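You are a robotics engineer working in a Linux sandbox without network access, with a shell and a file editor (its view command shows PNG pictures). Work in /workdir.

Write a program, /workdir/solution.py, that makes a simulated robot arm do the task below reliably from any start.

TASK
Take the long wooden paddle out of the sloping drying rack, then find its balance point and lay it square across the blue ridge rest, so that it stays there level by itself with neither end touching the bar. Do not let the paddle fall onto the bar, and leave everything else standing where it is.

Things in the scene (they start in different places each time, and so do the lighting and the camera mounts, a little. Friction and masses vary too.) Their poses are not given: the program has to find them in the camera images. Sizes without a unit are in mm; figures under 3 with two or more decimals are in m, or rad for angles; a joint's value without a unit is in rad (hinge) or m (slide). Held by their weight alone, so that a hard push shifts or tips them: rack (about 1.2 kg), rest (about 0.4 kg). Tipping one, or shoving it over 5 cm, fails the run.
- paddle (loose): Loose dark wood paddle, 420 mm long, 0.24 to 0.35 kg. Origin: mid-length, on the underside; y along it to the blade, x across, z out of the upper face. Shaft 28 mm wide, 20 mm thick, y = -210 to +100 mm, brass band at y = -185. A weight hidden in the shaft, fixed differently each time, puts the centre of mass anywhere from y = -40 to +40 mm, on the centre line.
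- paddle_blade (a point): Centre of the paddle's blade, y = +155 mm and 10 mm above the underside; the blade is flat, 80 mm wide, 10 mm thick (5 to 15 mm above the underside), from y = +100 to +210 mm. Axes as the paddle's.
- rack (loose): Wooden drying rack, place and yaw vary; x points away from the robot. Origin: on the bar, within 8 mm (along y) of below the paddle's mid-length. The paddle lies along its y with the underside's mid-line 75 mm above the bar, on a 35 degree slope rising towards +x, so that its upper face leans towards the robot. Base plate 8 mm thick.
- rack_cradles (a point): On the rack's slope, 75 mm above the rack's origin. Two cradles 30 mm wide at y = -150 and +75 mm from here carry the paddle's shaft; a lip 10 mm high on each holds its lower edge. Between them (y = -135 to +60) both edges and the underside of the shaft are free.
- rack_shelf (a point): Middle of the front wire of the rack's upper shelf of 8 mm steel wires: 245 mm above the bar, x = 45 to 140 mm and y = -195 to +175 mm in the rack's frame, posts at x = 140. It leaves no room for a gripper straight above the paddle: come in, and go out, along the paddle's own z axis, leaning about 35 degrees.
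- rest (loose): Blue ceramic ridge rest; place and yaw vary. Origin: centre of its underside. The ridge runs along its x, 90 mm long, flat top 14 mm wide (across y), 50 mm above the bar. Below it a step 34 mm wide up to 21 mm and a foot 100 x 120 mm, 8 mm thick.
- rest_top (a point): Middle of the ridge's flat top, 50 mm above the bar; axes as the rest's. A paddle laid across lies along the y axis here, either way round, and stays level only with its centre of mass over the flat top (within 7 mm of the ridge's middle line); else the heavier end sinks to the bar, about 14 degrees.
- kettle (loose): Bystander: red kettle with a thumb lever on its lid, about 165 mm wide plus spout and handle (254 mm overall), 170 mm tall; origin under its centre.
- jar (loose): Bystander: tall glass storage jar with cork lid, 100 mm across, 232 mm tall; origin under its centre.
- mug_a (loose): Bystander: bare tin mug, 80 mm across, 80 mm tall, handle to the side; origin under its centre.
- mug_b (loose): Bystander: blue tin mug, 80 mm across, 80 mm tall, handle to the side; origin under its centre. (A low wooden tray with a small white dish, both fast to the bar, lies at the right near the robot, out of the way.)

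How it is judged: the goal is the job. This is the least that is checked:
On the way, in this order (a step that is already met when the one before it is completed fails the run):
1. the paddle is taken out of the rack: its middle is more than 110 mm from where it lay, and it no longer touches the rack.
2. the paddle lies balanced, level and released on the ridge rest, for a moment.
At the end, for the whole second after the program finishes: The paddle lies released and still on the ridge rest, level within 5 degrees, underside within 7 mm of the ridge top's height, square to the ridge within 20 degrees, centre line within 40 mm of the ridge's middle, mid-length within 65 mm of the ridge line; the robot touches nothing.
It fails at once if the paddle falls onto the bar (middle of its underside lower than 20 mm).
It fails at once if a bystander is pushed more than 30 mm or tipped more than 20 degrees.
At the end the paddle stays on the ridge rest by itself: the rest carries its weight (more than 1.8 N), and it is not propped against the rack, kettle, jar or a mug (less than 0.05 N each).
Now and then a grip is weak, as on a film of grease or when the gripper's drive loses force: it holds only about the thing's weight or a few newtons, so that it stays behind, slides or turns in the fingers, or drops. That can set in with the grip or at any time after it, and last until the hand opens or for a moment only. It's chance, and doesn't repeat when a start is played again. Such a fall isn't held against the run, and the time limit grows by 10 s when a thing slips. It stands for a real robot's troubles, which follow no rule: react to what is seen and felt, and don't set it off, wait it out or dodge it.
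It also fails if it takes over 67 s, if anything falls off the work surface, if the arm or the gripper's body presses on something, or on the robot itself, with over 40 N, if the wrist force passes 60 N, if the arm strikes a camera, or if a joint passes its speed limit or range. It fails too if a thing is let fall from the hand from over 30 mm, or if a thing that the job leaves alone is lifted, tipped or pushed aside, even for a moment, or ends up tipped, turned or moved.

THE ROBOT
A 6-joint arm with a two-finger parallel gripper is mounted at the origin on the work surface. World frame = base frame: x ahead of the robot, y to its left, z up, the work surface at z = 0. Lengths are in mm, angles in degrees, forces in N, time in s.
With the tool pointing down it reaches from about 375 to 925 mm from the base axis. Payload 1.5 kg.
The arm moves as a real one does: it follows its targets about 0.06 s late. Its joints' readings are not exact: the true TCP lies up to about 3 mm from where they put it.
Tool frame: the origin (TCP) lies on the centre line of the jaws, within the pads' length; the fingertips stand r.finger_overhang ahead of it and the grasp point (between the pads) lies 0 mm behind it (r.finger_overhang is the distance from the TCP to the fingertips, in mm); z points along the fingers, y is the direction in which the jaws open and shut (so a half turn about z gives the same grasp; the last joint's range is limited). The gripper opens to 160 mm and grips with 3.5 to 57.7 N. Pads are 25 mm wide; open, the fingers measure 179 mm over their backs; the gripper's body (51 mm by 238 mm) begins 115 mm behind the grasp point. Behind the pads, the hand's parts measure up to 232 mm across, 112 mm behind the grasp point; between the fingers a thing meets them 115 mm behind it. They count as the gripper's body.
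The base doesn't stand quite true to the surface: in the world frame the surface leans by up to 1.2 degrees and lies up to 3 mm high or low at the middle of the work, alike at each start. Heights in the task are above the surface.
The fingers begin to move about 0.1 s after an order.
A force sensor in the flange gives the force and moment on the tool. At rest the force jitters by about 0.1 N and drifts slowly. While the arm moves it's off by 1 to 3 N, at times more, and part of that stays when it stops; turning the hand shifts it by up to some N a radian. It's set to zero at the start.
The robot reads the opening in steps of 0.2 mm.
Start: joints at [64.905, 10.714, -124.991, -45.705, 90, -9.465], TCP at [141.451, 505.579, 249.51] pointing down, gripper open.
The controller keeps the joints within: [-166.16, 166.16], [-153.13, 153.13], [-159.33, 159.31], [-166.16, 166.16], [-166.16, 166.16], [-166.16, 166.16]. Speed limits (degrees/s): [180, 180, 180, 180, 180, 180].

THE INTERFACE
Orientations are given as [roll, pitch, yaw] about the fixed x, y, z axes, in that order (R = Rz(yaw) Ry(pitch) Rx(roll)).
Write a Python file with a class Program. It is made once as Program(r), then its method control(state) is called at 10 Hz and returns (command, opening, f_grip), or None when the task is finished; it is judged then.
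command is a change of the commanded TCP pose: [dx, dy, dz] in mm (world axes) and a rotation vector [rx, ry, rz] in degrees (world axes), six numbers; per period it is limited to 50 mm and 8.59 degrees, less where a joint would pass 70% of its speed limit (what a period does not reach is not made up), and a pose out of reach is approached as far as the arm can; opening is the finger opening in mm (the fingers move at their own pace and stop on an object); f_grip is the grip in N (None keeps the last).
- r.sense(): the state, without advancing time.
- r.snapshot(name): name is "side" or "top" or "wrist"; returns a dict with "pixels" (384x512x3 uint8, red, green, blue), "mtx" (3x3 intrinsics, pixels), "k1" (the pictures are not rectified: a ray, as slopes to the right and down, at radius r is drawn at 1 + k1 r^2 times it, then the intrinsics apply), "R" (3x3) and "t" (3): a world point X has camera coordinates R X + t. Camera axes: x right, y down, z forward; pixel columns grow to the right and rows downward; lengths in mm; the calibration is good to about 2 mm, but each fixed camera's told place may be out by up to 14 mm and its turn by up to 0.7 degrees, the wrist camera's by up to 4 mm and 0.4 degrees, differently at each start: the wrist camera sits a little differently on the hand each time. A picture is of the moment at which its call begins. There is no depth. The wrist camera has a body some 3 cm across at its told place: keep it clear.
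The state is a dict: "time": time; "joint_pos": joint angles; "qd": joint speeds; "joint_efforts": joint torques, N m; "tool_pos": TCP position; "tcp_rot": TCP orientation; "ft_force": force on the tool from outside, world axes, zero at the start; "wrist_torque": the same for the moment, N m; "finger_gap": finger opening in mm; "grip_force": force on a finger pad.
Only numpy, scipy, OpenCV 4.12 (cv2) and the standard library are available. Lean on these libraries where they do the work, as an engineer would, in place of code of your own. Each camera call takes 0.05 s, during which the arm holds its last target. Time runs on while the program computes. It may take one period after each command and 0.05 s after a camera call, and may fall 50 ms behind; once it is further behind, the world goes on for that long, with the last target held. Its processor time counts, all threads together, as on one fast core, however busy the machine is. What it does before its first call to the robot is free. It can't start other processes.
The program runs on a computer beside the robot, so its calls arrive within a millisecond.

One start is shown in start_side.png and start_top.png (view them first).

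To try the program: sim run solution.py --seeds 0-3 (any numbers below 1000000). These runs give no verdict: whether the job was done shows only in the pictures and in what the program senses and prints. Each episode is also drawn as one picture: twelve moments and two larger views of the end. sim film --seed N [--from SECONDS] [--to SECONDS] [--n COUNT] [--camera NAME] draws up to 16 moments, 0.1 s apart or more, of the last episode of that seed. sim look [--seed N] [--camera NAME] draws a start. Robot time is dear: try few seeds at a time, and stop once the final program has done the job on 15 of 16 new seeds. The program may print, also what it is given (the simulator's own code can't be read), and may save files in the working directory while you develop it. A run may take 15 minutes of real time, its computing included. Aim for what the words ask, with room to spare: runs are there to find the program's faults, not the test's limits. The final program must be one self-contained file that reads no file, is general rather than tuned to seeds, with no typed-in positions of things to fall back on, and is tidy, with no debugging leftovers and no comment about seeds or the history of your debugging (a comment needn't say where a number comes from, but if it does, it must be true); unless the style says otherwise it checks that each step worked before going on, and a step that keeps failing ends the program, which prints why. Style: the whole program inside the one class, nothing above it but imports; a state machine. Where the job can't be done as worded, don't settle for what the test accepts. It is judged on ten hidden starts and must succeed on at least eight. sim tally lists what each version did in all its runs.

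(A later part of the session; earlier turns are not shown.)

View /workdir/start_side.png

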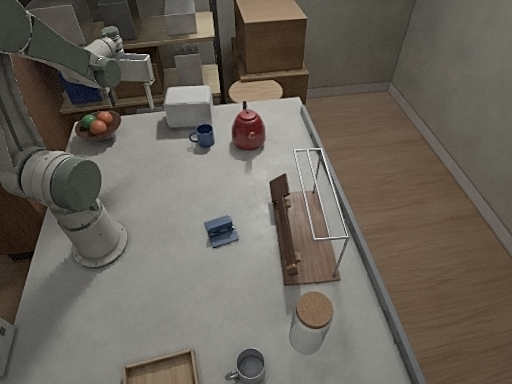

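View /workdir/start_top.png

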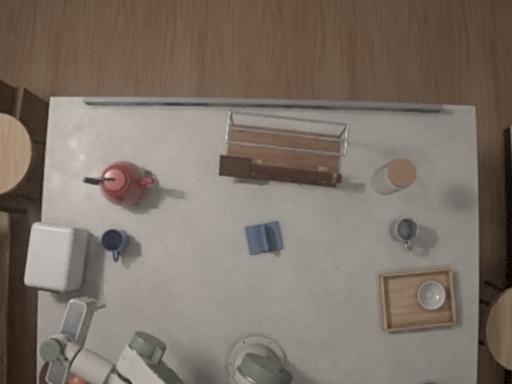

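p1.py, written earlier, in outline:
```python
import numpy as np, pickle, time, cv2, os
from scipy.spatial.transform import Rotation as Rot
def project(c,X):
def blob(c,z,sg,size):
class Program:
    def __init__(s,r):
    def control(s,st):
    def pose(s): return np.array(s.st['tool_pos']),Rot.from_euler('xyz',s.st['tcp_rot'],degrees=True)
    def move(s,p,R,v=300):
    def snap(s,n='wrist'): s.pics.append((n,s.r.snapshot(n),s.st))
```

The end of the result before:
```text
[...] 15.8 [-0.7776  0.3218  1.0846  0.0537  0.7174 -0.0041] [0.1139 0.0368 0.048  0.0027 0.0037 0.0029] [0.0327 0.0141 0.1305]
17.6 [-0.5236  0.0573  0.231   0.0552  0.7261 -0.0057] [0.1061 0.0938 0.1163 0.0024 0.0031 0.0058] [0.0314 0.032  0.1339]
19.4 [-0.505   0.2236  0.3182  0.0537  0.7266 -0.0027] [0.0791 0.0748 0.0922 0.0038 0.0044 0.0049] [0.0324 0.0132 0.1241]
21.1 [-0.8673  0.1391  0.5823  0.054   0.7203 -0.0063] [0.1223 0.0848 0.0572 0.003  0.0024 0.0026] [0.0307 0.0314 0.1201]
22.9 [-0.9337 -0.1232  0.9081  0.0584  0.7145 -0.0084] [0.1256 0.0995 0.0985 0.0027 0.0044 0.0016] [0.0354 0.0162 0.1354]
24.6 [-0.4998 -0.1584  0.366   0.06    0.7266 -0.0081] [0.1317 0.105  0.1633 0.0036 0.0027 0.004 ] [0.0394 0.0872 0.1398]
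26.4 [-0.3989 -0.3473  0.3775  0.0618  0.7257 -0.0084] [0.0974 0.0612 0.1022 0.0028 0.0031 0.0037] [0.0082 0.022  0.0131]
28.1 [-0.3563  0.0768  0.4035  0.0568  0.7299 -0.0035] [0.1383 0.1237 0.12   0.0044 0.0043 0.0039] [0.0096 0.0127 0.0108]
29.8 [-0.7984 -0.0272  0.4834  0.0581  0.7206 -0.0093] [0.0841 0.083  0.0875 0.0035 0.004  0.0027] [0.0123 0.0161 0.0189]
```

```bash
cd /workdir; cat > t4.py <<'E'
import pickle,glob,numpy as np,cv2
from p1 import *
np.set_printoptions(precision=3,suppress=True,linewidth=170)
o=[]
for f in sorted(glob.glob('d/p[12]_*'))[:4]:
    log,pics,est=pickle.load(open(f,'rb'))
    for i in (2,3,4):
        n,c,st=pics[i]; R=Rot.from_euler('xyz',st['tcp_rot'],degrees=True); p=st['tool_pos']
        print(R.inv().apply(-c['R'].T@c['t']-p),(R.inv()*Rot.from_matrix(c['R'].T)).as_euler('xyz',degrees=True),st['finger_gap'])
    n,c,st=pics[3]; R=Rot.from_euler('xyz',st['tcp_rot'],degrees=True); p=st['tool_pos']
    im=cv2.resize((255*(c['pixels']/255)**.6).astype('u1'),None,fx=3,fy=3,interpolation=cv2.INTER_CUBIC)
    for s in(-1,1):
        g=s*st['finger_gap']/2
        uv=project(c,p+R.apply([[-12.5,g,11],[12.5,g,11],[12.5,g,-50],[-12.5,g,-50]]))
        cv2.polylines(im,[((uv+.5)*3-.5).round().astype('i')],1,(255,0,0))
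    o.append(im[600:1000])
cv2.imwrite('m.png',np.vstack(o)[...,::-1])
E
python3 t4.py
```

View /workdir/m.png

```text
[  64.544   13.475 -187.177] [-11.997   0.02   89.993] 159.852
[  64.631   13.517 -187.465] [-11.962   0.03   89.997] 130.053
[  64.619   13.522 -187.46 ] [-11.963   0.03   89.996] 130.053
[  64.543   13.507 -187.202] [-11.995   0.025  89.997] 159.852
[  64.648   13.49  -187.428] [-11.962   0.025  89.993] 130.053
[  64.627   13.511 -187.46 ] [-11.961   0.031  89.996] 130.053
[  64.531   13.484 -187.168] [-11.998   0.022  89.998] 159.852
[  64.624   13.519 -187.451] [-11.961   0.029  89.997] 130.053
[  64.628   13.512 -187.453] [-11.962   0.029  89.995] 130.053
[  64.539   13.495 -187.194] [-11.996   0.023  89.996] 159.852
[  64.649   13.521 -187.464] [-11.962   0.03   89.995] 79.926
[  64.633   13.515 -187.466] [-11.961   0.031  89.995] 79.926
```

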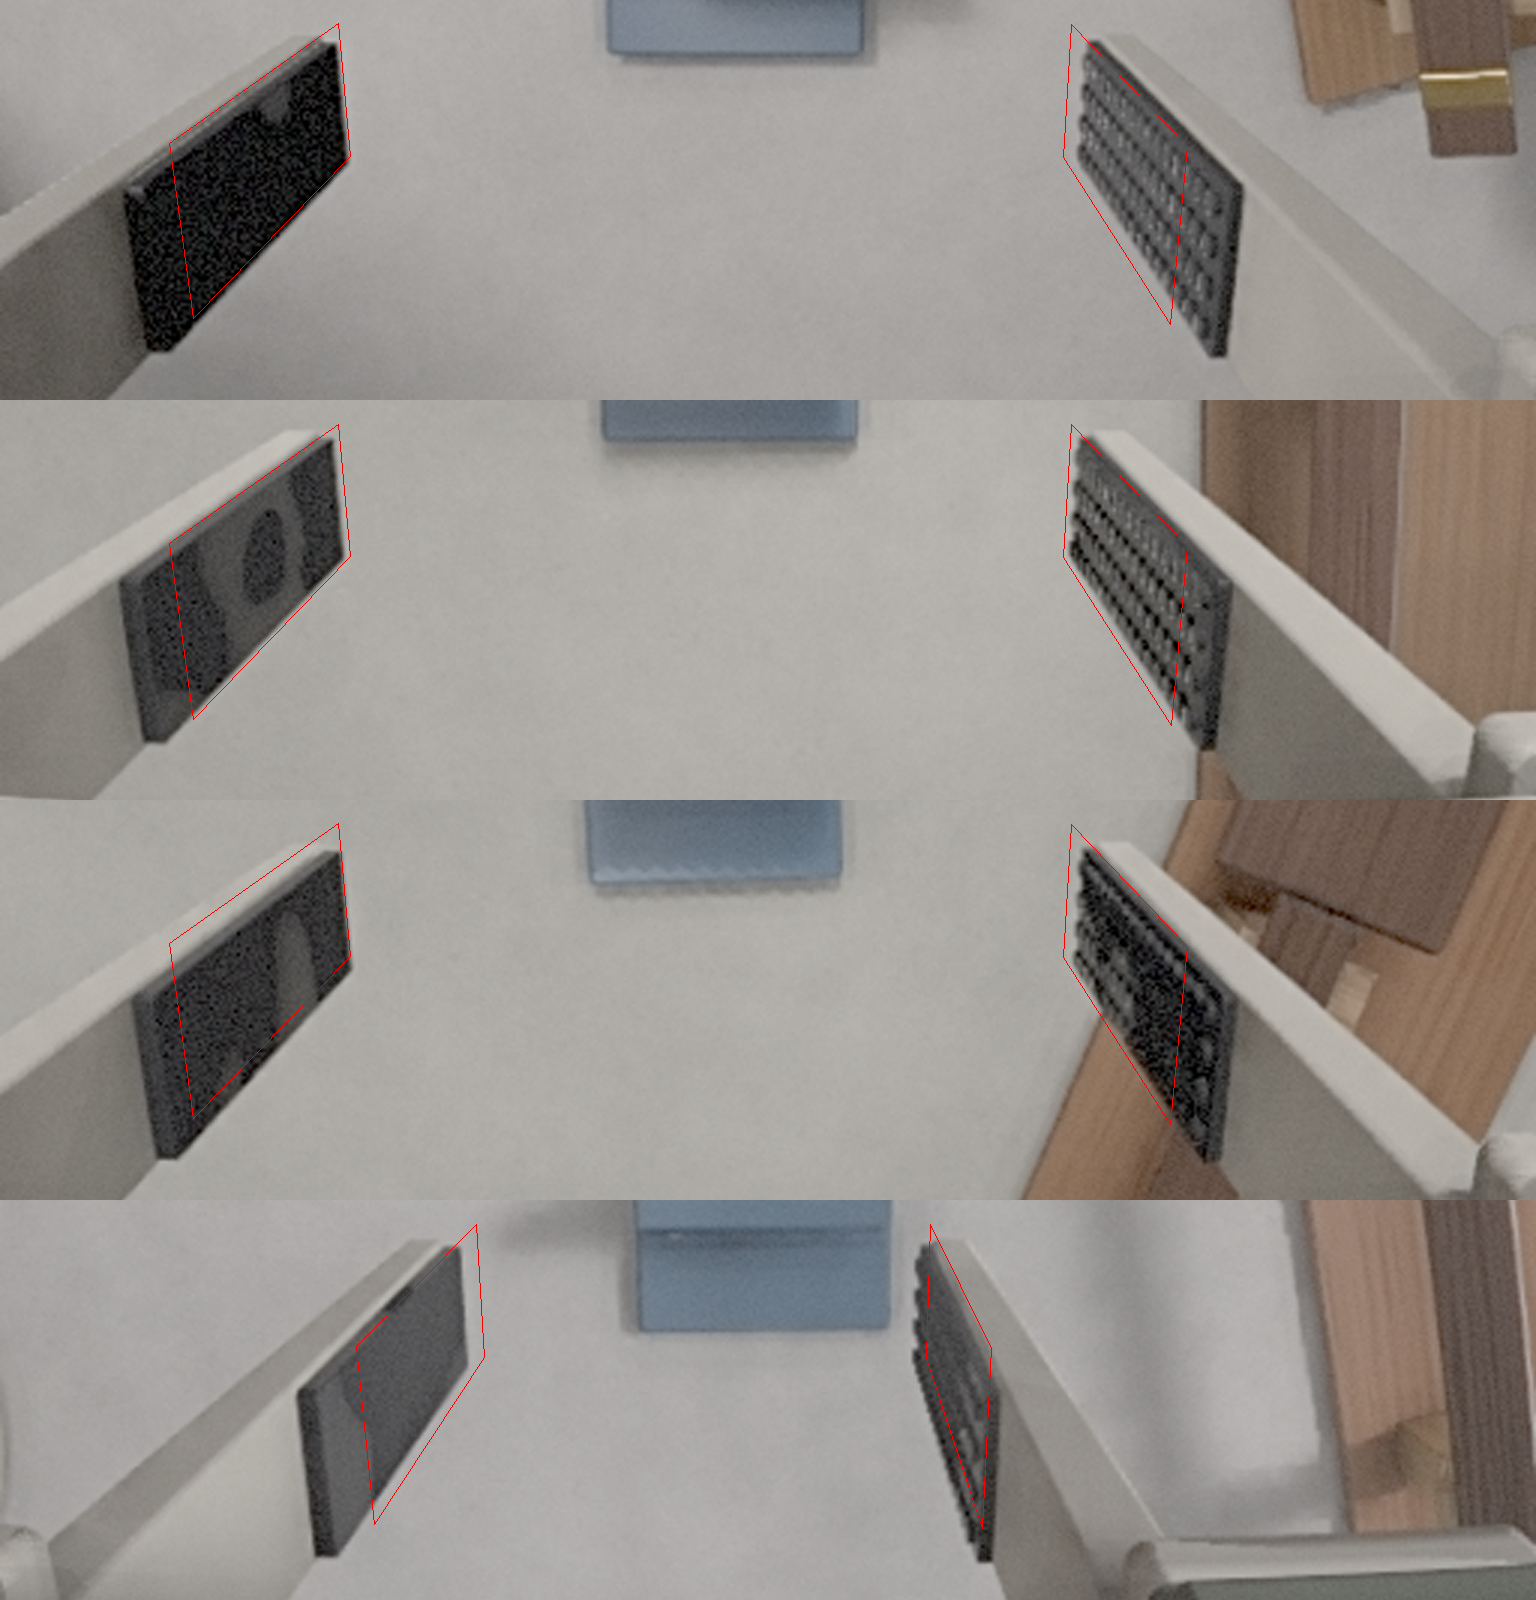

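```bash
cd /workdir; cat > t5.py <<'E'
import pickle,glob,numpy as np,cv2
def chroma(px):
    L=np.log(cv2.GaussianBlur(px.astype('f'),(0,0),.8)+4)
    a,b=L[...,0]-L[...,1],L[...,1]-L[...,2]
    g=(abs(a)<.1)&(abs(b)<.12)&(L[...,1]>4.5)
    return a-np.median(a[g]),b-np.median(b[g]),L[...,1]-np.median(L[...,1][g])
o=[]
for f in sorted(glob.glob('d/p[12]_*')):
    log,pics,est=pickle.load(open(f,'rb')); row=[]
    for i in (0,10 if 'p1' in f else 4):
        px=pics[i][1]['pixels']; a,b,l=chroma(px)
        h=np.degrees(np.arctan2(b,a))
        v=cv2.applyColorMap(np.clip(h*4,0,255).astype('u1'),cv2.COLORMAP_TURBO)*(a>.1)[...,None]
        if i==0: row+=[cv2.resize(v[90:218,180:351],(512,384),interpolation=0)]
        else: row+=[px[...,::-1],v]
    print([np.round([a[y-3:y+3,x-3:x+3].mean(),b[y-3:y+3,x-3:x+3].mean(),l[y,x]],2) for x,y in((240,30),(238,250),(285,200),(208,220))])
    o.append(np.hstack(row))
cv2.imwrite('m.png',np.vstack(o))
E
python3 t5.py
```

View /workdir/m.png

```text
[array([ 0.15,  0.08, -0.58], dtype=float32), array([ 0.24,  0.14, -0.79], dtype=float32), array([ 0.31,  0.34, -0.83], dtype=float32), array([ 0.26,  0.28, -0.46], dtype=float32)]
[array([ 0.23,  0.09, -0.69], dtype=float32), array([ 0.25,  0.11, -0.81], dtype=float32), array([ 0.25,  0.22, -0.43], dtype=float32), array([ 0.24,  0.19, -1.1 ], dtype=float32)]
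[array([ 0.23,  0.1 , -0.77], dtype=float32), array([ 0.28,  0.14, -0.94], dtype=float32), array([ 0.3 ,  0.22, -0.43], dtype=float32), array([ 0.21,  0.17, -0.45], dtype=float32)]
[array([ 0.18,  0.09, -0.87], dtype=float32), array([ 0.18,  0.09, -0.98], dtype=float32), array([ 0.24,  0.17, -0.08], dtype=float32), array([ 0.26,  0.19, -0.17], dtype=float32)]
[array([ 0.25,  0.12, -0.97], dtype=float32), array([ 0.26,  0.16, -0.88], dtype=float32), array([ 0.28,  0.29, -0.47], dtype=float32), array([ 0.26,  0.15, -0.97], dtype=float32)]
```

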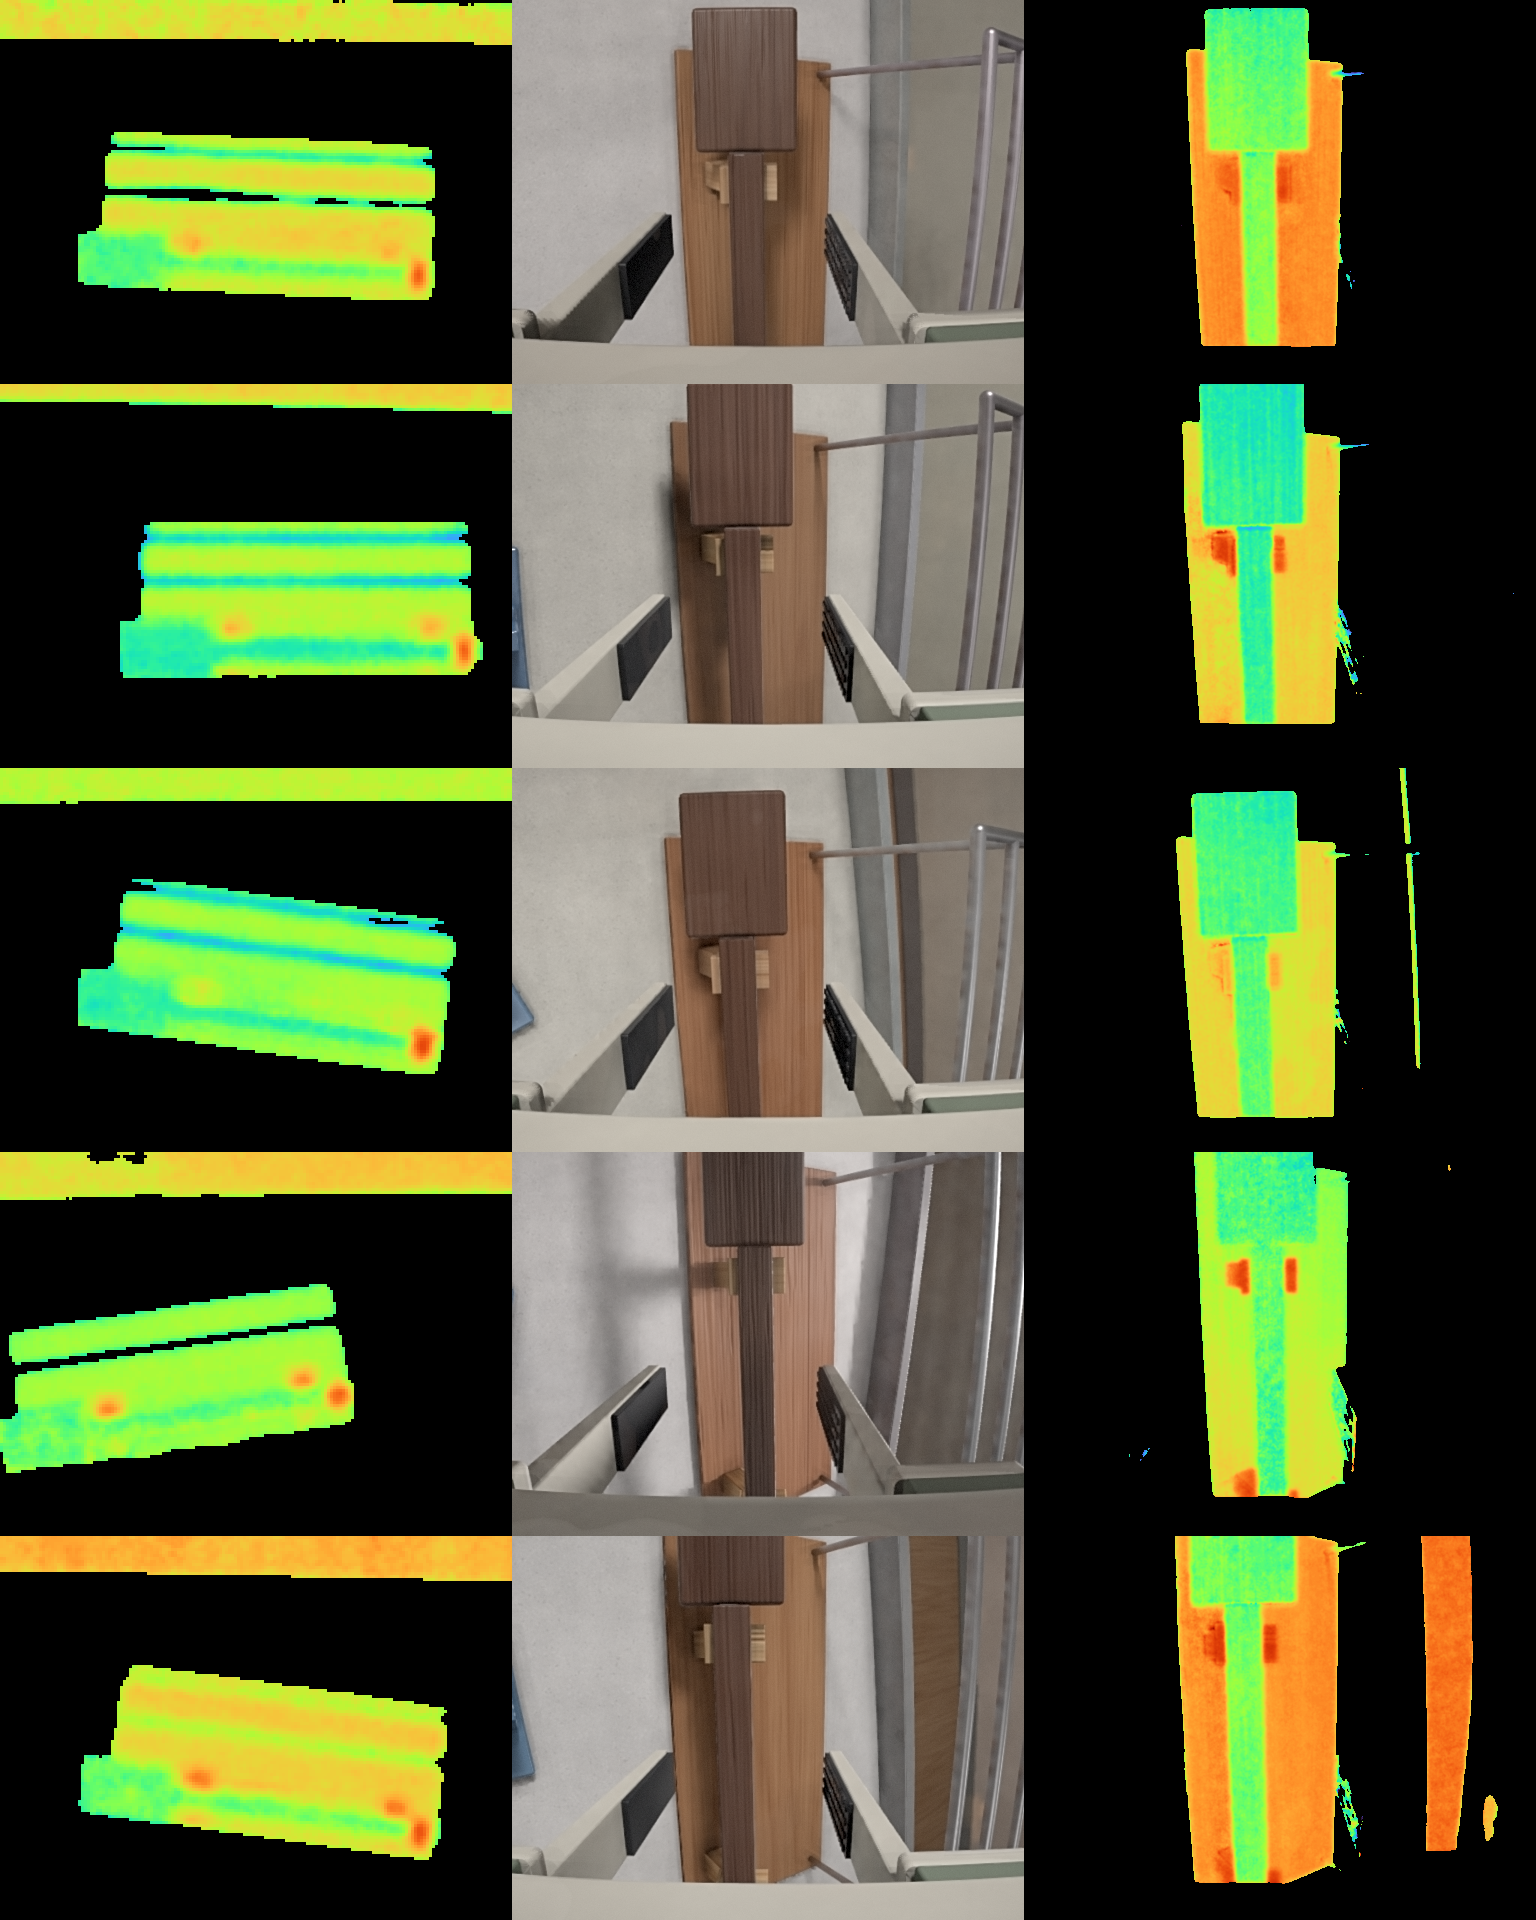

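```bash
cd /workdir; cat > solution.py <<'E'
import cv2
import numpy as np
from scipy.ndimage import uniform_filter1d
from scipy.optimize import least_squares
from scipy.spatial.transform import Rotation


class Program:
    """Takes the paddle from the rack, weighs it and balances it on the ridge.

    A state machine: each state is a generator that yields one arm command per
    control period and returns the next state. Poses are 4x4 matrices; units are
    mm, degrees, N and s.
    """

    # Shapes, as boxes (low corner, high corner) in each thing's own frame.
    PADDLE = (((-14, -210, 0), (14, 100, 20)), ((-40, 100, 5), (40, 210, 15)))
    REST = (((-50, -60, 0), (50, 60, 8)), ((-45, -7, 8), (45, 7, 50)))
    SHAFT_WIDTH = 28
    RIDGE_HEIGHT = 50
    RACK_SLOPE = 35
    CRADLE_HEIGHT = 75
    RACK_OUTLINE = (180, 420)   # rack and paddle together, seen from above
    RACK_FRONT = 45             # from that outline's near edge to the paddle

    PERIOD = 0.1
    GRIP_HEIGHT = 4.5           # fingertips above the underside, to clear the ridge
    OPEN_WIDE, OPEN_VIEW, OPEN_NARROW = 160, 110, 50
    GRIP_LIGHT, GRIP_FIRM = 6, 55
    WEIGH_FROM, WEIGH_TO = 20, 65
    HOVER = 15
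    MIN_MATCH = 0.6             # share of an outline that must be found in the pictures
    MAX_TRIES = 4

    def __init__(self, r):
        self.r = r
        self.sensed = None
        self.opening, self.grip = self.OPEN_WIDE, self.GRIP_LIGHT
        self.mount = np.eye(4)      # correction to the wrist camera's told pose
        self.rest = self.rack = self.paddle = None
        self.in_hand = None         # the paddle's pose in the tool frame
        self.tare = None
        self.balance = 0.0          # y of the centre of mass in the paddle's frame
        self.weight = None
        self.failures = {}
        self.machine = self.run()

    def control(self, state):
        self.sensed = state
        command = next(self.machine, None)
        return None if command is None else (command, self.opening, self.grip)

    def run(self):
        state = self.survey
        while state is not None:
            state = yield from state()

    def retry(self, state, why):
        """The state to go on with after a failure, or None if it keeps happening."""
        self.failures[why] = self.failures.get(why, 0) + 1
        if self.failures[why] >= self.MAX_TRIES:
            print(f"Giving up: {why}.")
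            return None
        print(f"{self.sensed['time']:.1f} s: {why}; trying again.")
        return state

    # ------------------------------------------------------------------ states

    def survey(self):
        """Find the rest and the rack roughly, with the top camera."""
        view = self.look("top")
        rest = self.find_rectangle(view, -view["red"], 8, (100, 120))
        rack = self.find_rectangle(view, view["red"], self.CRADLE_HEIGHT, self.RACK_OUTLINE)
        yield from self.wait(0.1)
        if rest is None or rack is None:
            return self.retry(self.survey, "the top camera does not show the rest and the rack")
        self.rest = rest
        self.rack = rack @ self.pose(x=self.RACK_FRONT - self.RACK_OUTLINE[0] / 2)
        self.paddle = self.rack @ self.pose(z=self.CRADLE_HEIGHT, ry=-self.RACK_SLOPE)
        return self.locate_rest

    def locate_rest(self):
        """Measure the rest. Views half a turn apart also reveal the camera's mounting error."""
        views = []
        for height, turn in ((240, -170), (130, -170), (130, -85), (130, 0)):
            yield from self.move(self.hand_at(self.rest @ self.pose(z=height, rz=turn)))
            views.append(self.look())
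        rest, mount, match = self.fit(self.REST, self.rest, views, (30, 30, 5, 0.7, 0.7, 10), calibrate=True)
        if match < self.MIN_MATCH:
            return self.retry(self.locate_rest, "the wrist camera does not show the rest")
        self.rest, self.mount = rest, mount
        return self.locate_paddle

    def locate_paddle(self):
        """Measure the paddle from three places above its upper face."""
        self.opening = self.OPEN_VIEW
        views = []
        for x, y in ((-70, -100), (-70, 90), (0, 70)):
            yield from self.move(self.hand_at(self.paddle @ self.pose(x, y, 130)))
            views.append(self.look())
        paddle, _, match = self.fit(self.PADDLE, self.paddle, views, (20, 20, 20, 2, 2, 3))
        if match < self.MIN_MATCH:
            return self.retry(self.locate_paddle, "the wrist camera does not show the paddle")
        self.paddle = paddle
        return self.reach

    def reach(self):
        """Tare the sensor on the stroke used for weighing, then straddle the shaft."""
        self.opening, self.grip = self.OPEN_NARROW, self.GRIP_LIGHT
        yield from self.move(self.grip_pose(self.WEIGH_TO), settle=False)
        yield from self.move(self.grip_pose(self.WEIGH_FROM), speed=100)
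        self.tare = yield from self.weighing_stroke()
        yield from self.move(self.grip_pose(self.WEIGH_FROM), speed=100)
        yield from self.move(self.grip_pose(0), speed=40)
        return self.grasp

    def grasp(self):
        """Close lightly, give way to any sideways force, then squeeze."""
        free = yield from self.wait(0.3)
        self.opening = 0
        yield from self.wait(0.7)
        for _ in range(6):
            jaws = self.tool()[:3, 1]
            load = yield from self.wait(0.2)
            push = (load - free)[:3] @ jaws
            if abs(push) < 1.5:
                break
            yield np.r_[jaws * np.clip(0.1 * push, -0.6, 0.6), 0, 0, 0]
        self.grip = self.GRIP_FIRM
        yield from self.wait(0.4)
        if not self.holding():
            return None
        self.in_hand = np.linalg.inv(self.tool()) @ self.paddle
        return self.weigh

    def weigh(self):
        """Draw the paddle out along its own z and find its centre of mass from the load."""
        self.see_in_hand()
        yield from self.move(self.grip_pose(self.WEIGH_FROM), speed=40)
        load = (yield from self.weighing_stroke()) - self.tare
        self.see_in_hand()
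        self.weight = -load[2]
        along = self.tool()[:3, 0]
        offset = 1000 * (load[4] * along[0] - load[3] * along[1]) / self.weight
        self.balance = (np.linalg.inv(self.in_hand) @ [offset, 0, 0, 1])[1]
        if not self.holding():
            return None
        return self.carry

    def see_in_hand(self):
        return self.fit(self.PADDLE, self.tool() @ self.in_hand, [self.look()], (1, 10, 5, 10, 1, 1))

    def carry(self):
        yield from self.move(self.place_pose(self.HOVER), speed=180)
        self.see_in_hand()
        return self.lay

    def lay(self):
        yield from self.move(self.place_pose(7), speed=30)
        yield from self.wait(1.0)
        yield from self.creep(self.place_pose(-8), 5, self.weight)
        yield from self.wait(1.0)
        self.grip = self.GRIP_LIGHT
        yield from self.wait(0.3)
        self.opening = self.OPEN_NARROW
        yield from self.wait(1.5)
        return self.verify

    def verify(self):
        self.paddle = self.tool() @ self.in_hand
        yield from self.move(self.grip_pose(50), speed=100, settle=False)
        self.opening = self.OPEN_VIEW
        views = []
        for x, y in ((0, -100), (0, 90)):
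            yield from self.move(self.hand_at(self.paddle @ self.pose(x, y, 130)))
            views.append(self.look())
        self.paddle, _, match = self.fit(self.PADDLE, self.paddle, views, (10, 10, 10, 10, 2, 3))
        return None

    # ------------------------------------------------------------------ geometry

    @staticmethod
    def pose(x=0, y=0, z=0, rx=0, ry=0, rz=0):
        """A pose from a position and a rotation vector."""
        matrix = np.eye(4)
        matrix[:3, :3] = cv2.Rodrigues(np.radians([rx, ry, rz]))[0]
        matrix[:3, 3] = x, y, z
        return matrix

    @staticmethod
    def apply(pose, points):
        return np.asarray(points) @ pose[:3, :3].T + pose[:3, 3]

    @staticmethod
    def difference(to, start):
        """The shift and the rotation vector that take one pose to another."""
        turn = Rotation.from_matrix(to[:3, :3] @ start[:3, :3].T).as_rotvec(degrees=True)
        return np.r_[to[:3, 3] - start[:3, 3], turn]

    def tool(self):
        matrix = self.pose(*self.sensed["tool_pos"])
        matrix[:3, :3] = Rotation.from_euler("xyz", self.sensed["tcp_rot"], degrees=True).as_matrix()
        return matrix

    def hand_at(self, frame):
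        """The tool pose pointing down a frame's z, jaws along its x, camera towards its +y."""
        return frame @ self.pose(rz=90) @ self.pose(rx=180)

    def grip_pose(self, lift):
        height = self.GRIP_HEIGHT + self.r.finger_overhang + lift
        return self.hand_at(self.paddle @ self.pose(z=height))

    def place_pose(self, lift):
        """The tool pose that holds the paddle's balance point over the ridge."""
        paddle = self.rest @ self.pose(y=-self.balance, z=self.RIDGE_HEIGHT + lift)
        return paddle @ np.linalg.inv(self.in_hand)

    # ------------------------------------------------------------------ motion and touch

    def wrench(self):
        return np.r_[self.sensed["ft_force"], self.sensed["wrist_torque"]]

    def holding(self):
        return abs(self.sensed["finger_gap"] - self.SHAFT_WIDTH) < 4

    def wait(self, seconds):
        """Hold still; returns the mean force and moment."""
        readings = []
        for _ in range(round(seconds / self.PERIOD)):
            yield np.zeros(6)
            readings.append(self.wrench())
        return np.mean(readings, axis=0)

    def follow(self, goal, shares):
        """Commands that cover the given shares of the straight way to the goal, making up for sag."""
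        whole = self.difference(goal, self.tool())
        last = before = 0.0
        for share in shares:
            due = 0.4 * last + 0.6 * before     # the arm runs 0.6 periods late
            error = self.difference(goal, self.tool()) - (1 - due) * whole
            yield (share - last) * whole + 0.35 * np.clip(error, -2, 2)
            last, before = share, last

    def move(self, goal, speed=330, settle=True):
        """Move smoothly to a pose, at the given peak speed."""
        whole = self.difference(goal, self.tool())
        distance, angle = np.linalg.norm(whole[:3]), np.linalg.norm(whole[3:])
        seconds = max(1.5 * distance / speed, 1.5 * angle / 78, np.sqrt(distance / 200), 0.2)
        u = np.linspace(0, 1, int(np.ceil(seconds / self.PERIOD)) + 1)[1:]
        yield from self.follow(goal, np.r_[u * u * (3 - 2 * u), np.ones(3 if settle else 0)])

    def steady(self, goal, speed):
        """Commands for a slow move at constant speed."""
        distance = np.linalg.norm(self.difference(goal, self.tool())[:3])
        return self.follow(goal, np.linspace(0, 1, int(distance / speed / self.PERIOD) + 2)[1:])

    def creep(self, goal, speed, force):
        """Move slowly until something pushes back along the fingers; returns whether it did."""
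        free = yield from self.wait(0.3)
        for command in self.steady(goal, speed):
            if (free - self.wrench())[:3] @ self.tool()[:3, 2] > force:
                return True
            yield command
        return False

    def weighing_stroke(self):
        """Mean force and moment over a slow outward stroke.

        The sensor's error wanders while the arm moves and depends on the direction,
        so the same stroke is averaged with the hand empty and loaded.
        """
        readings = []
        for command in self.steady(self.grip_pose(self.WEIGH_TO), 15):
            yield command
            readings.append(self.wrench())
        return np.mean(readings[5:], axis=0)

    # ------------------------------------------------------------------ vision

    def look(self, camera="wrist"):
        """Take a picture and work out its colour maps, white-balanced on the bar."""
        shot = self.r.snapshot(camera)
        told = self.pose(*shot["t"])
        told[:3, :3] = shot["R"]
        view = {"told": told, "mtx": np.asarray(shot["mtx"]), "k1": shot["k1"], "wrist": camera == "wrist"}
        r, g, b = cv2.split(cv2.log(cv2.GaussianBlur(shot["pixels"].astype(np.float32), (0, 0), 0.8) + 4))
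        maps = np.dstack([r - g, g - b, g])
        few = maps[::6, ::6].reshape(-1, 3)
        grey = few[(abs(few[:, :2]) < 0.12).all(axis=1) & (few[:, 2] >= np.median(few[:, 2]))]
        red, yellow, light = cv2.split(maps - np.median(grey if len(grey) else few, axis=0))
        # The paddle is darker and less yellow than the rack, and redder than all else near it.
        unlike = light / 0.35 + (yellow - 0.5 * red) / 0.03 + np.maximum(0.12 - red, 0) / 0.02
        view["red"] = red
        view["likeness"] = {self.PADDLE: np.clip((0.5 - unlike) / 3, 0, 1),
                            self.REST: np.clip(-(red + yellow) / 0.3, 0, 1)}
        view["colour"] = np.dstack([red, 2 * yellow, 2 * np.exp(light)])
        view["clear"] = np.ones(red.shape, np.float32)
        if view["wrist"]:
            self.mask_hand(view)
        return view

    def mask_hand(self, view):
        """Mark the fingers and the gripper's body as hiding the scene."""
        view["clear"][int(0.82 * len(view["clear"])):] = 0
        inner = self.sensed["finger_gap"] / 2 - 3
        for side in (-1, 1):
            corners = [(x, side * y, z) for x in (-16, 16) for z, thick in ((14, 15), (-115, 25))
                       for y in (inner, inner + thick)]
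            pixels = self.project(view, self.apply(self.tool(), corners), self.mount)
            cv2.fillConvexPoly(view["clear"], cv2.convexHull(pixels.astype(np.int32)), 0)

    def project(self, view, points, mount):
        local = self.apply(mount @ view["told"] if view["wrist"] else view["told"], points)
        ray = np.clip(local[..., :2] / np.maximum(local[..., 2:], 1), -1.1, 1.1)
        ray = ray * (1 + view["k1"] * (ray ** 2).sum(axis=-1, keepdims=True))
        return ray @ view["mtx"][:2, :2].T + view["mtx"][:2, 2]

    @staticmethod
    def sample(image, pixels):
        return cv2.remap(image, pixels.astype(np.float32), None, cv2.INTER_LINEAR)

    def plan(self, view, image, height):
        """An image redrawn on a level 3 mm grid over the arm's reach; also returns the grid."""
        x, y = np.meshgrid(np.arange(200, 950, 3.0), np.arange(-480, 480, 3.0))
        grid = np.dstack([x, y, np.full_like(x, height)])
        return self.sample(image, self.project(view, grid, self.mount)), grid

    def find_rectangle(self, view, tint, height, size):
        """The pose on the bar of the tinted patch nearest in size, its long side along y."""
        tint, grid = self.plan(view, tint, height)
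        mask = cv2.morphologyEx((tint > 0.065).astype(np.uint8), cv2.MORPH_OPEN, np.ones((3, 3)))
        mask = cv2.morphologyEx(mask, cv2.MORPH_CLOSE, np.ones((7, 7)))
        best, least = None, 0.5
        for contour in cv2.findContours(mask, cv2.RETR_EXTERNAL, cv2.CHAIN_APPROX_NONE)[0]:
            outline = grid[contour[:, 0, 1], contour[:, 0, 0], :2].astype(np.float32)
            (x, y), (width, length), yaw = cv2.minAreaRect(outline)
            if width > length:
                width, length, yaw = length, width, yaw - 90
            unfilled = 1 - cv2.contourArea(outline) / max(width * length, 1)
            misfit = abs(width / size[0] - 1) + abs(length / size[1] - 1) + unfilled
            if misfit < least:
                best, least = self.pose(x, y, rz=(yaw + 90) % 180 - 90), misfit
        return best

    def outline(self, shape, eye):
        """Points on a shape's silhouette from an eye in its frame, and the edges' directions."""
        points, directions = [], []
        boxes = np.array(shape, float)
        for box, other in zip(boxes, boxes[::-1]):
            facing = np.array([eye < box[0], eye > box[1]])
            for along, a, b in ((0, 1, 2), (1, 2, 0), (2, 0, 1)):
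                for i, j in np.ndindex(2, 2):
                    count = int((box[1, along] - box[0, along] - 8) / 5)
                    if facing[i, a] == facing[j, b] or count < 1:
                        continue
                    edge = np.empty((count, 3))
                    edge[:, along] = np.linspace(box[0, along] + 5, box[1, along] - 5, count)
                    edge[:, a], edge[:, b] = box[i, a], box[j, b]
                    direction = np.eye(3)[along]
                    direction *= np.sign(np.cross(direction, edge[0] - eye) @ (edge[0] - box.mean(axis=0)))
                    # Leave out points whose line of sight passes through the other box.
                    cuts = (other[:, None] + [[[-1]], [[1]]] - eye) / (edge - eye + 1e-9)
                    edge = edge[cuts.min(axis=0).max(axis=1) > cuts.max(axis=0).min(axis=1)]
                    points.append(edge)
                    directions.append(np.tile(direction, (len(edge), 1)))
        return np.vstack(points), np.vstack(directions)

    def find_edges(self, shape, pose, view, mount, reach):
        """Search across the expected outline, within reach pixels, for the real one.

        Returns the visible model points, their outward normals in the picture, the
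        pixels found for them, and whether a clear edge was there.
        """
        eye = np.linalg.inv(mount @ view["told"] @ pose)[:3, 3]
        points, directions = self.outline(shape, eye)
        pixels = self.project(view, self.apply(pose, points), mount)
        tangents = self.project(view, self.apply(pose, points + directions), mount) - pixels
        normals = tangents[:, ::-1] * [1, -1] / (np.linalg.norm(tangents, axis=1, keepdims=True) + 1e-9)
        steps = np.arange(-reach - 8, reach + 8.1, 0.5)
        lines = pixels[:, None] + steps[:, None] * normals[:, None]
        clear = uniform_filter1d(self.sample(view["clear"], lines), 21, axis=1) > 0.99
        likeness = uniform_filter1d(self.sample(view["likeness"][shape], lines), 13, axis=1)
        drop = np.maximum(np.roll(likeness, 8, axis=1) - np.roll(likeness, -8, axis=1), 0)
        sharpness = np.linalg.norm(np.gradient(self.sample(view["colour"], lines), axis=1), axis=2)
        best = np.argmax(drop * sharpness * clear * (abs(steps) <= reach), axis=1)
        rows = np.arange(len(points))
        found = (drop[rows, best] > 0.12) & (best > 0)
        visible = clear[:, len(steps) // 2]
        return points[visible], normals[visible], lines[rows, best][visible], found[visible]

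    def fit(self, shape, guess, views, spread, calibrate=False):
        """Fit a shape's outline to wrist views, starting from a guess good to about spread.

        Returns its pose, the camera mount (refitted if calibrate) and the share of
        the visible outline that matches.
        """
        scale = np.r_[0.5, spread, (2, 2, 2, 0.2, 0.2, 0.2) if calibrate else ()]

        def unpack(unknowns):
            values = unknowns * scale
            return values[0], guess @ self.pose(*values[1:7]), self.pose(*values[7:]) if calibrate else self.mount

        def misses(unknowns):
            swell, pose, mount = unpack(unknowns)
            return np.concatenate([
                ((self.project(view, self.apply(pose, points), mount) - pixels) * normals).sum(axis=1)[found]
                for view, (points, normals, pixels, found) in zip(views, edges)]) + swell

        unknowns = np.zeros(len(scale))
        for reach in (45, 25, 12, 6, 3):
            _, pose, mount = unpack(unknowns)
            edges = [self.find_edges(shape, pose, view, mount, reach) for view in views]
            unknowns = least_squares(lambda u: np.r_[misses(u) * 3 / reach, u], unknowns,
                                     loss="soft_l1", f_scale=0.7, ftol=1e-3, max_nfev=15).x
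        visible = sum(len(edge[0]) for edge in edges)
        return *unpack(unknowns)[1:], np.sum(abs(misses(unknowns)) < 1.5) / max(visible, 20)
E
cat > viz.py <<'E'
import numpy as np,cv2
def draw(P,shape,pose,mount,v):
    im=v['px'][...,::-1].copy(); im[v['clear']==0]//=2
    pts,n,px,f=P.find_edges(shape,pose,v,mount,3)
    for q,ok in zip(P.project(v,P.apply(pose,pts),mount),f): cv2.circle(im,tuple((q*8).round().astype(int).tolist()),8,(0,255,0) if ok else (0,0,255),-1,16,3)
    return im
E
cat > t6.py <<'E'
import pickle,glob,numpy as np,cv2,time
from solution import Program
from viz import draw
np.set_printoptions(precision=2,suppress=True,linewidth=170)
class R:
    finger_overhang=11
    def snapshot(s,n): return s.c
o=[]
for f in sorted(glob.glob('d/p[12]_*')):
    log,pics,est=pickle.load(open(f,'rb')); r=R(); P=Program(r)
    def V(i):
        r.c=pics[i][1]; P.sensed=pics[i][2]; v=P.look(pics[i][0]); v['px']=r.c['pixels']; return v
    V(0); list(P.survey()); one='p1' in f
    for sh,g,ids,sp in((P.REST,P.rest,(3,4,5) if one else (3,),(30,30,5,.7,.7,10)),(P.PADDLE,P.paddle,(10,11,12) if one else (4,),(20,20,20,2,2,3))):
        t=time.time(); vs=[V(i) for i in ids]; t1=time.time()
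        T,m,q=P.fit(sh,g,vs,sp); print(P.difference(T,np.eye(4)),P.difference(np.linalg.inv(g)@T,np.eye(4)),round(q,2),round(t1-t,3),round(time.time()-t1,3))
        for k in range(3):
            T2,m,q=P.fit(sh,T@P.pose(*np.random.uniform(-1,1,6)*[25,25,8,0,0,3]),vs,sp); print('    ',P.difference(T2,T),round(q,2))
        o+=[draw(P,sh,T,m,v) for v in vs[:1+(sh==P.PADDLE)]]
o=o[1:13]
cv2.imwrite('m.png',np.vstack([np.hstack(o[i:i+3]) for i in range(0,12,3)]))
E
python3 t6.py
```

View /workdir/m.png

```text
[435.53 -99.25   2.55  -1.93   0.56 -16.36] [-0.61  7.81  2.55 -1.98  0.27  0.34] 0.8 0.03 0.063
     [ 0.   -0.04 -0.1  -0.01  0.05 -0.01] 0.8
     [-0.02 -0.06 -0.08 -0.08  0.13  0.01] 0.8
     [ 0.   -0.08 -0.06 -0.08  0.09  0.01] 0.82
[671.59 -30.99  71.66  -1.78 -35.27  -1.77] [-8.47  8.03  1.85 -1.3  -0.29  0.13] 0.82 0.041 0.073
     [ 0.22  0.   -0.53 -0.03  0.47 -0.03] 0.83
     [ 0.06 -0.05 -0.32 -0.    0.76 -0.06] 0.84
     [ 0.13 -0.03 -0.46  0.03  0.83 -0.04] 0.84
[433.9  -23.37  -2.32   0.18   1.14  -2.13] [-1.54 13.29 -2.32  0.15  1.14  1.68] 0.92 0.032 0.057
     [-0.   -0.06  0.03  0.17  0.24 -0.05] 0.91
     [-0.02 -0.04 -0.1   0.1   0.27 -0.03] 0.92
     [-0.01 -0.02  0.01  0.1   0.27 -0.03] 0.92
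[648.47 -51.04  71.14   0.01 -33.81   1.74] [-10.39  14.95   2.56  -0.3    1.2    0.44] 0.93 0.017 0.07
     [ 0.14  0.18 -0.31 -0.07  0.19 -0.05] 0.93
     [ 0.05  0.04 -0.06  0.04 -0.14  0.01] 0.93
     [ 0.1   0.06  0.07 -0.03 -0.38 -0.01] 0.93
[471.92  67.58  -4.35   0.32   0.45  12.48] [-8.39 -4.42 -4.35  0.36  0.42  1.17] 0.84 0.019 0.049
     [-0.04  0.03 -0.51  0.05 -0.02  0.05] 0.86
     [-0.02  0.02 -0.51  0.04 -0.07  0.06] 0.86
     [-0.04 -0.   -0.41 -0.06  0.05  0.06] 0.85
[678.06 -41.13  69.25  -2.7  -33.93  -7.53] [-14.49  -4.04   3.13   0.31   0.99   1.11] 0.9 0.016 0.069
     [ 0.06  0.08 -0.25 -0.06  0.48 -0.07] 0.91
     [ 0.06  0.01 -0.19 -0.03  0.4  -0.04] 0.9
     [ 0.01  0.09 -0.14 -0.07  0.42 -0.06] 0.91
[427.19  54.3   -4.55   0.26   0.1   -5.66] [ 10.06 -24.26  -4.55   0.25   0.11   0.05] 0.97 0.005 0.022
     [-0.1  -0.23 -1.25  0.03  0.05 -0.06] 0.97
     [-0.01  0.09  0.82  0.15  0.06  0.01] 0.97
     [-0.04  0.17  0.67  0.17  0.11 -0.02] 0.97
[673.26  61.46  59.02   1.6  -32.49   8.1 ] [ -2.93 -25.44 -17.47  -0.83   2.51   0.05] 0.97 0.005 0.027
     [-0.47 -0.07  0.52 -0.23  0.32 -0.13] 0.96
     [-0.82 -0.21  1.39 -0.01 -0.05 -0.02] 0.97
     [-0.44  0.07  0.43 -0.03  0.38 -0.01] 0.97
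[460.84  11.45  -2.29  -0.16   0.17  -1.9 ] [-13.66  -6.55  -2.29  -0.16   0.17  -1.9 ] 0.83 0.005 0.023
     [-0.37 -1.12 -5.46 -0.07  0.15  0.01] 0.85
     [ 0.03  0.18  1.55 -0.12  0.14  0.05] 0.85
     [-0.07  0.02  1.18 -0.05  0.14 -0.03] 0.82
[660.34 -38.85  67.32  -1.75 -33.07  -6.4 ] [-22.27  -5.99   6.22   0.41   1.9    0.34] 0.88 0.005 0.027
     [ 1.03  0.26 -2.06  0.19  0.53  0.08] 0.86
     [ 0.95 -0.06 -1.83  0.43  0.33  0.23] 0.9
     [ 0.86 -0.09 -1.69  0.53  0.43  0.27] 0.88
```

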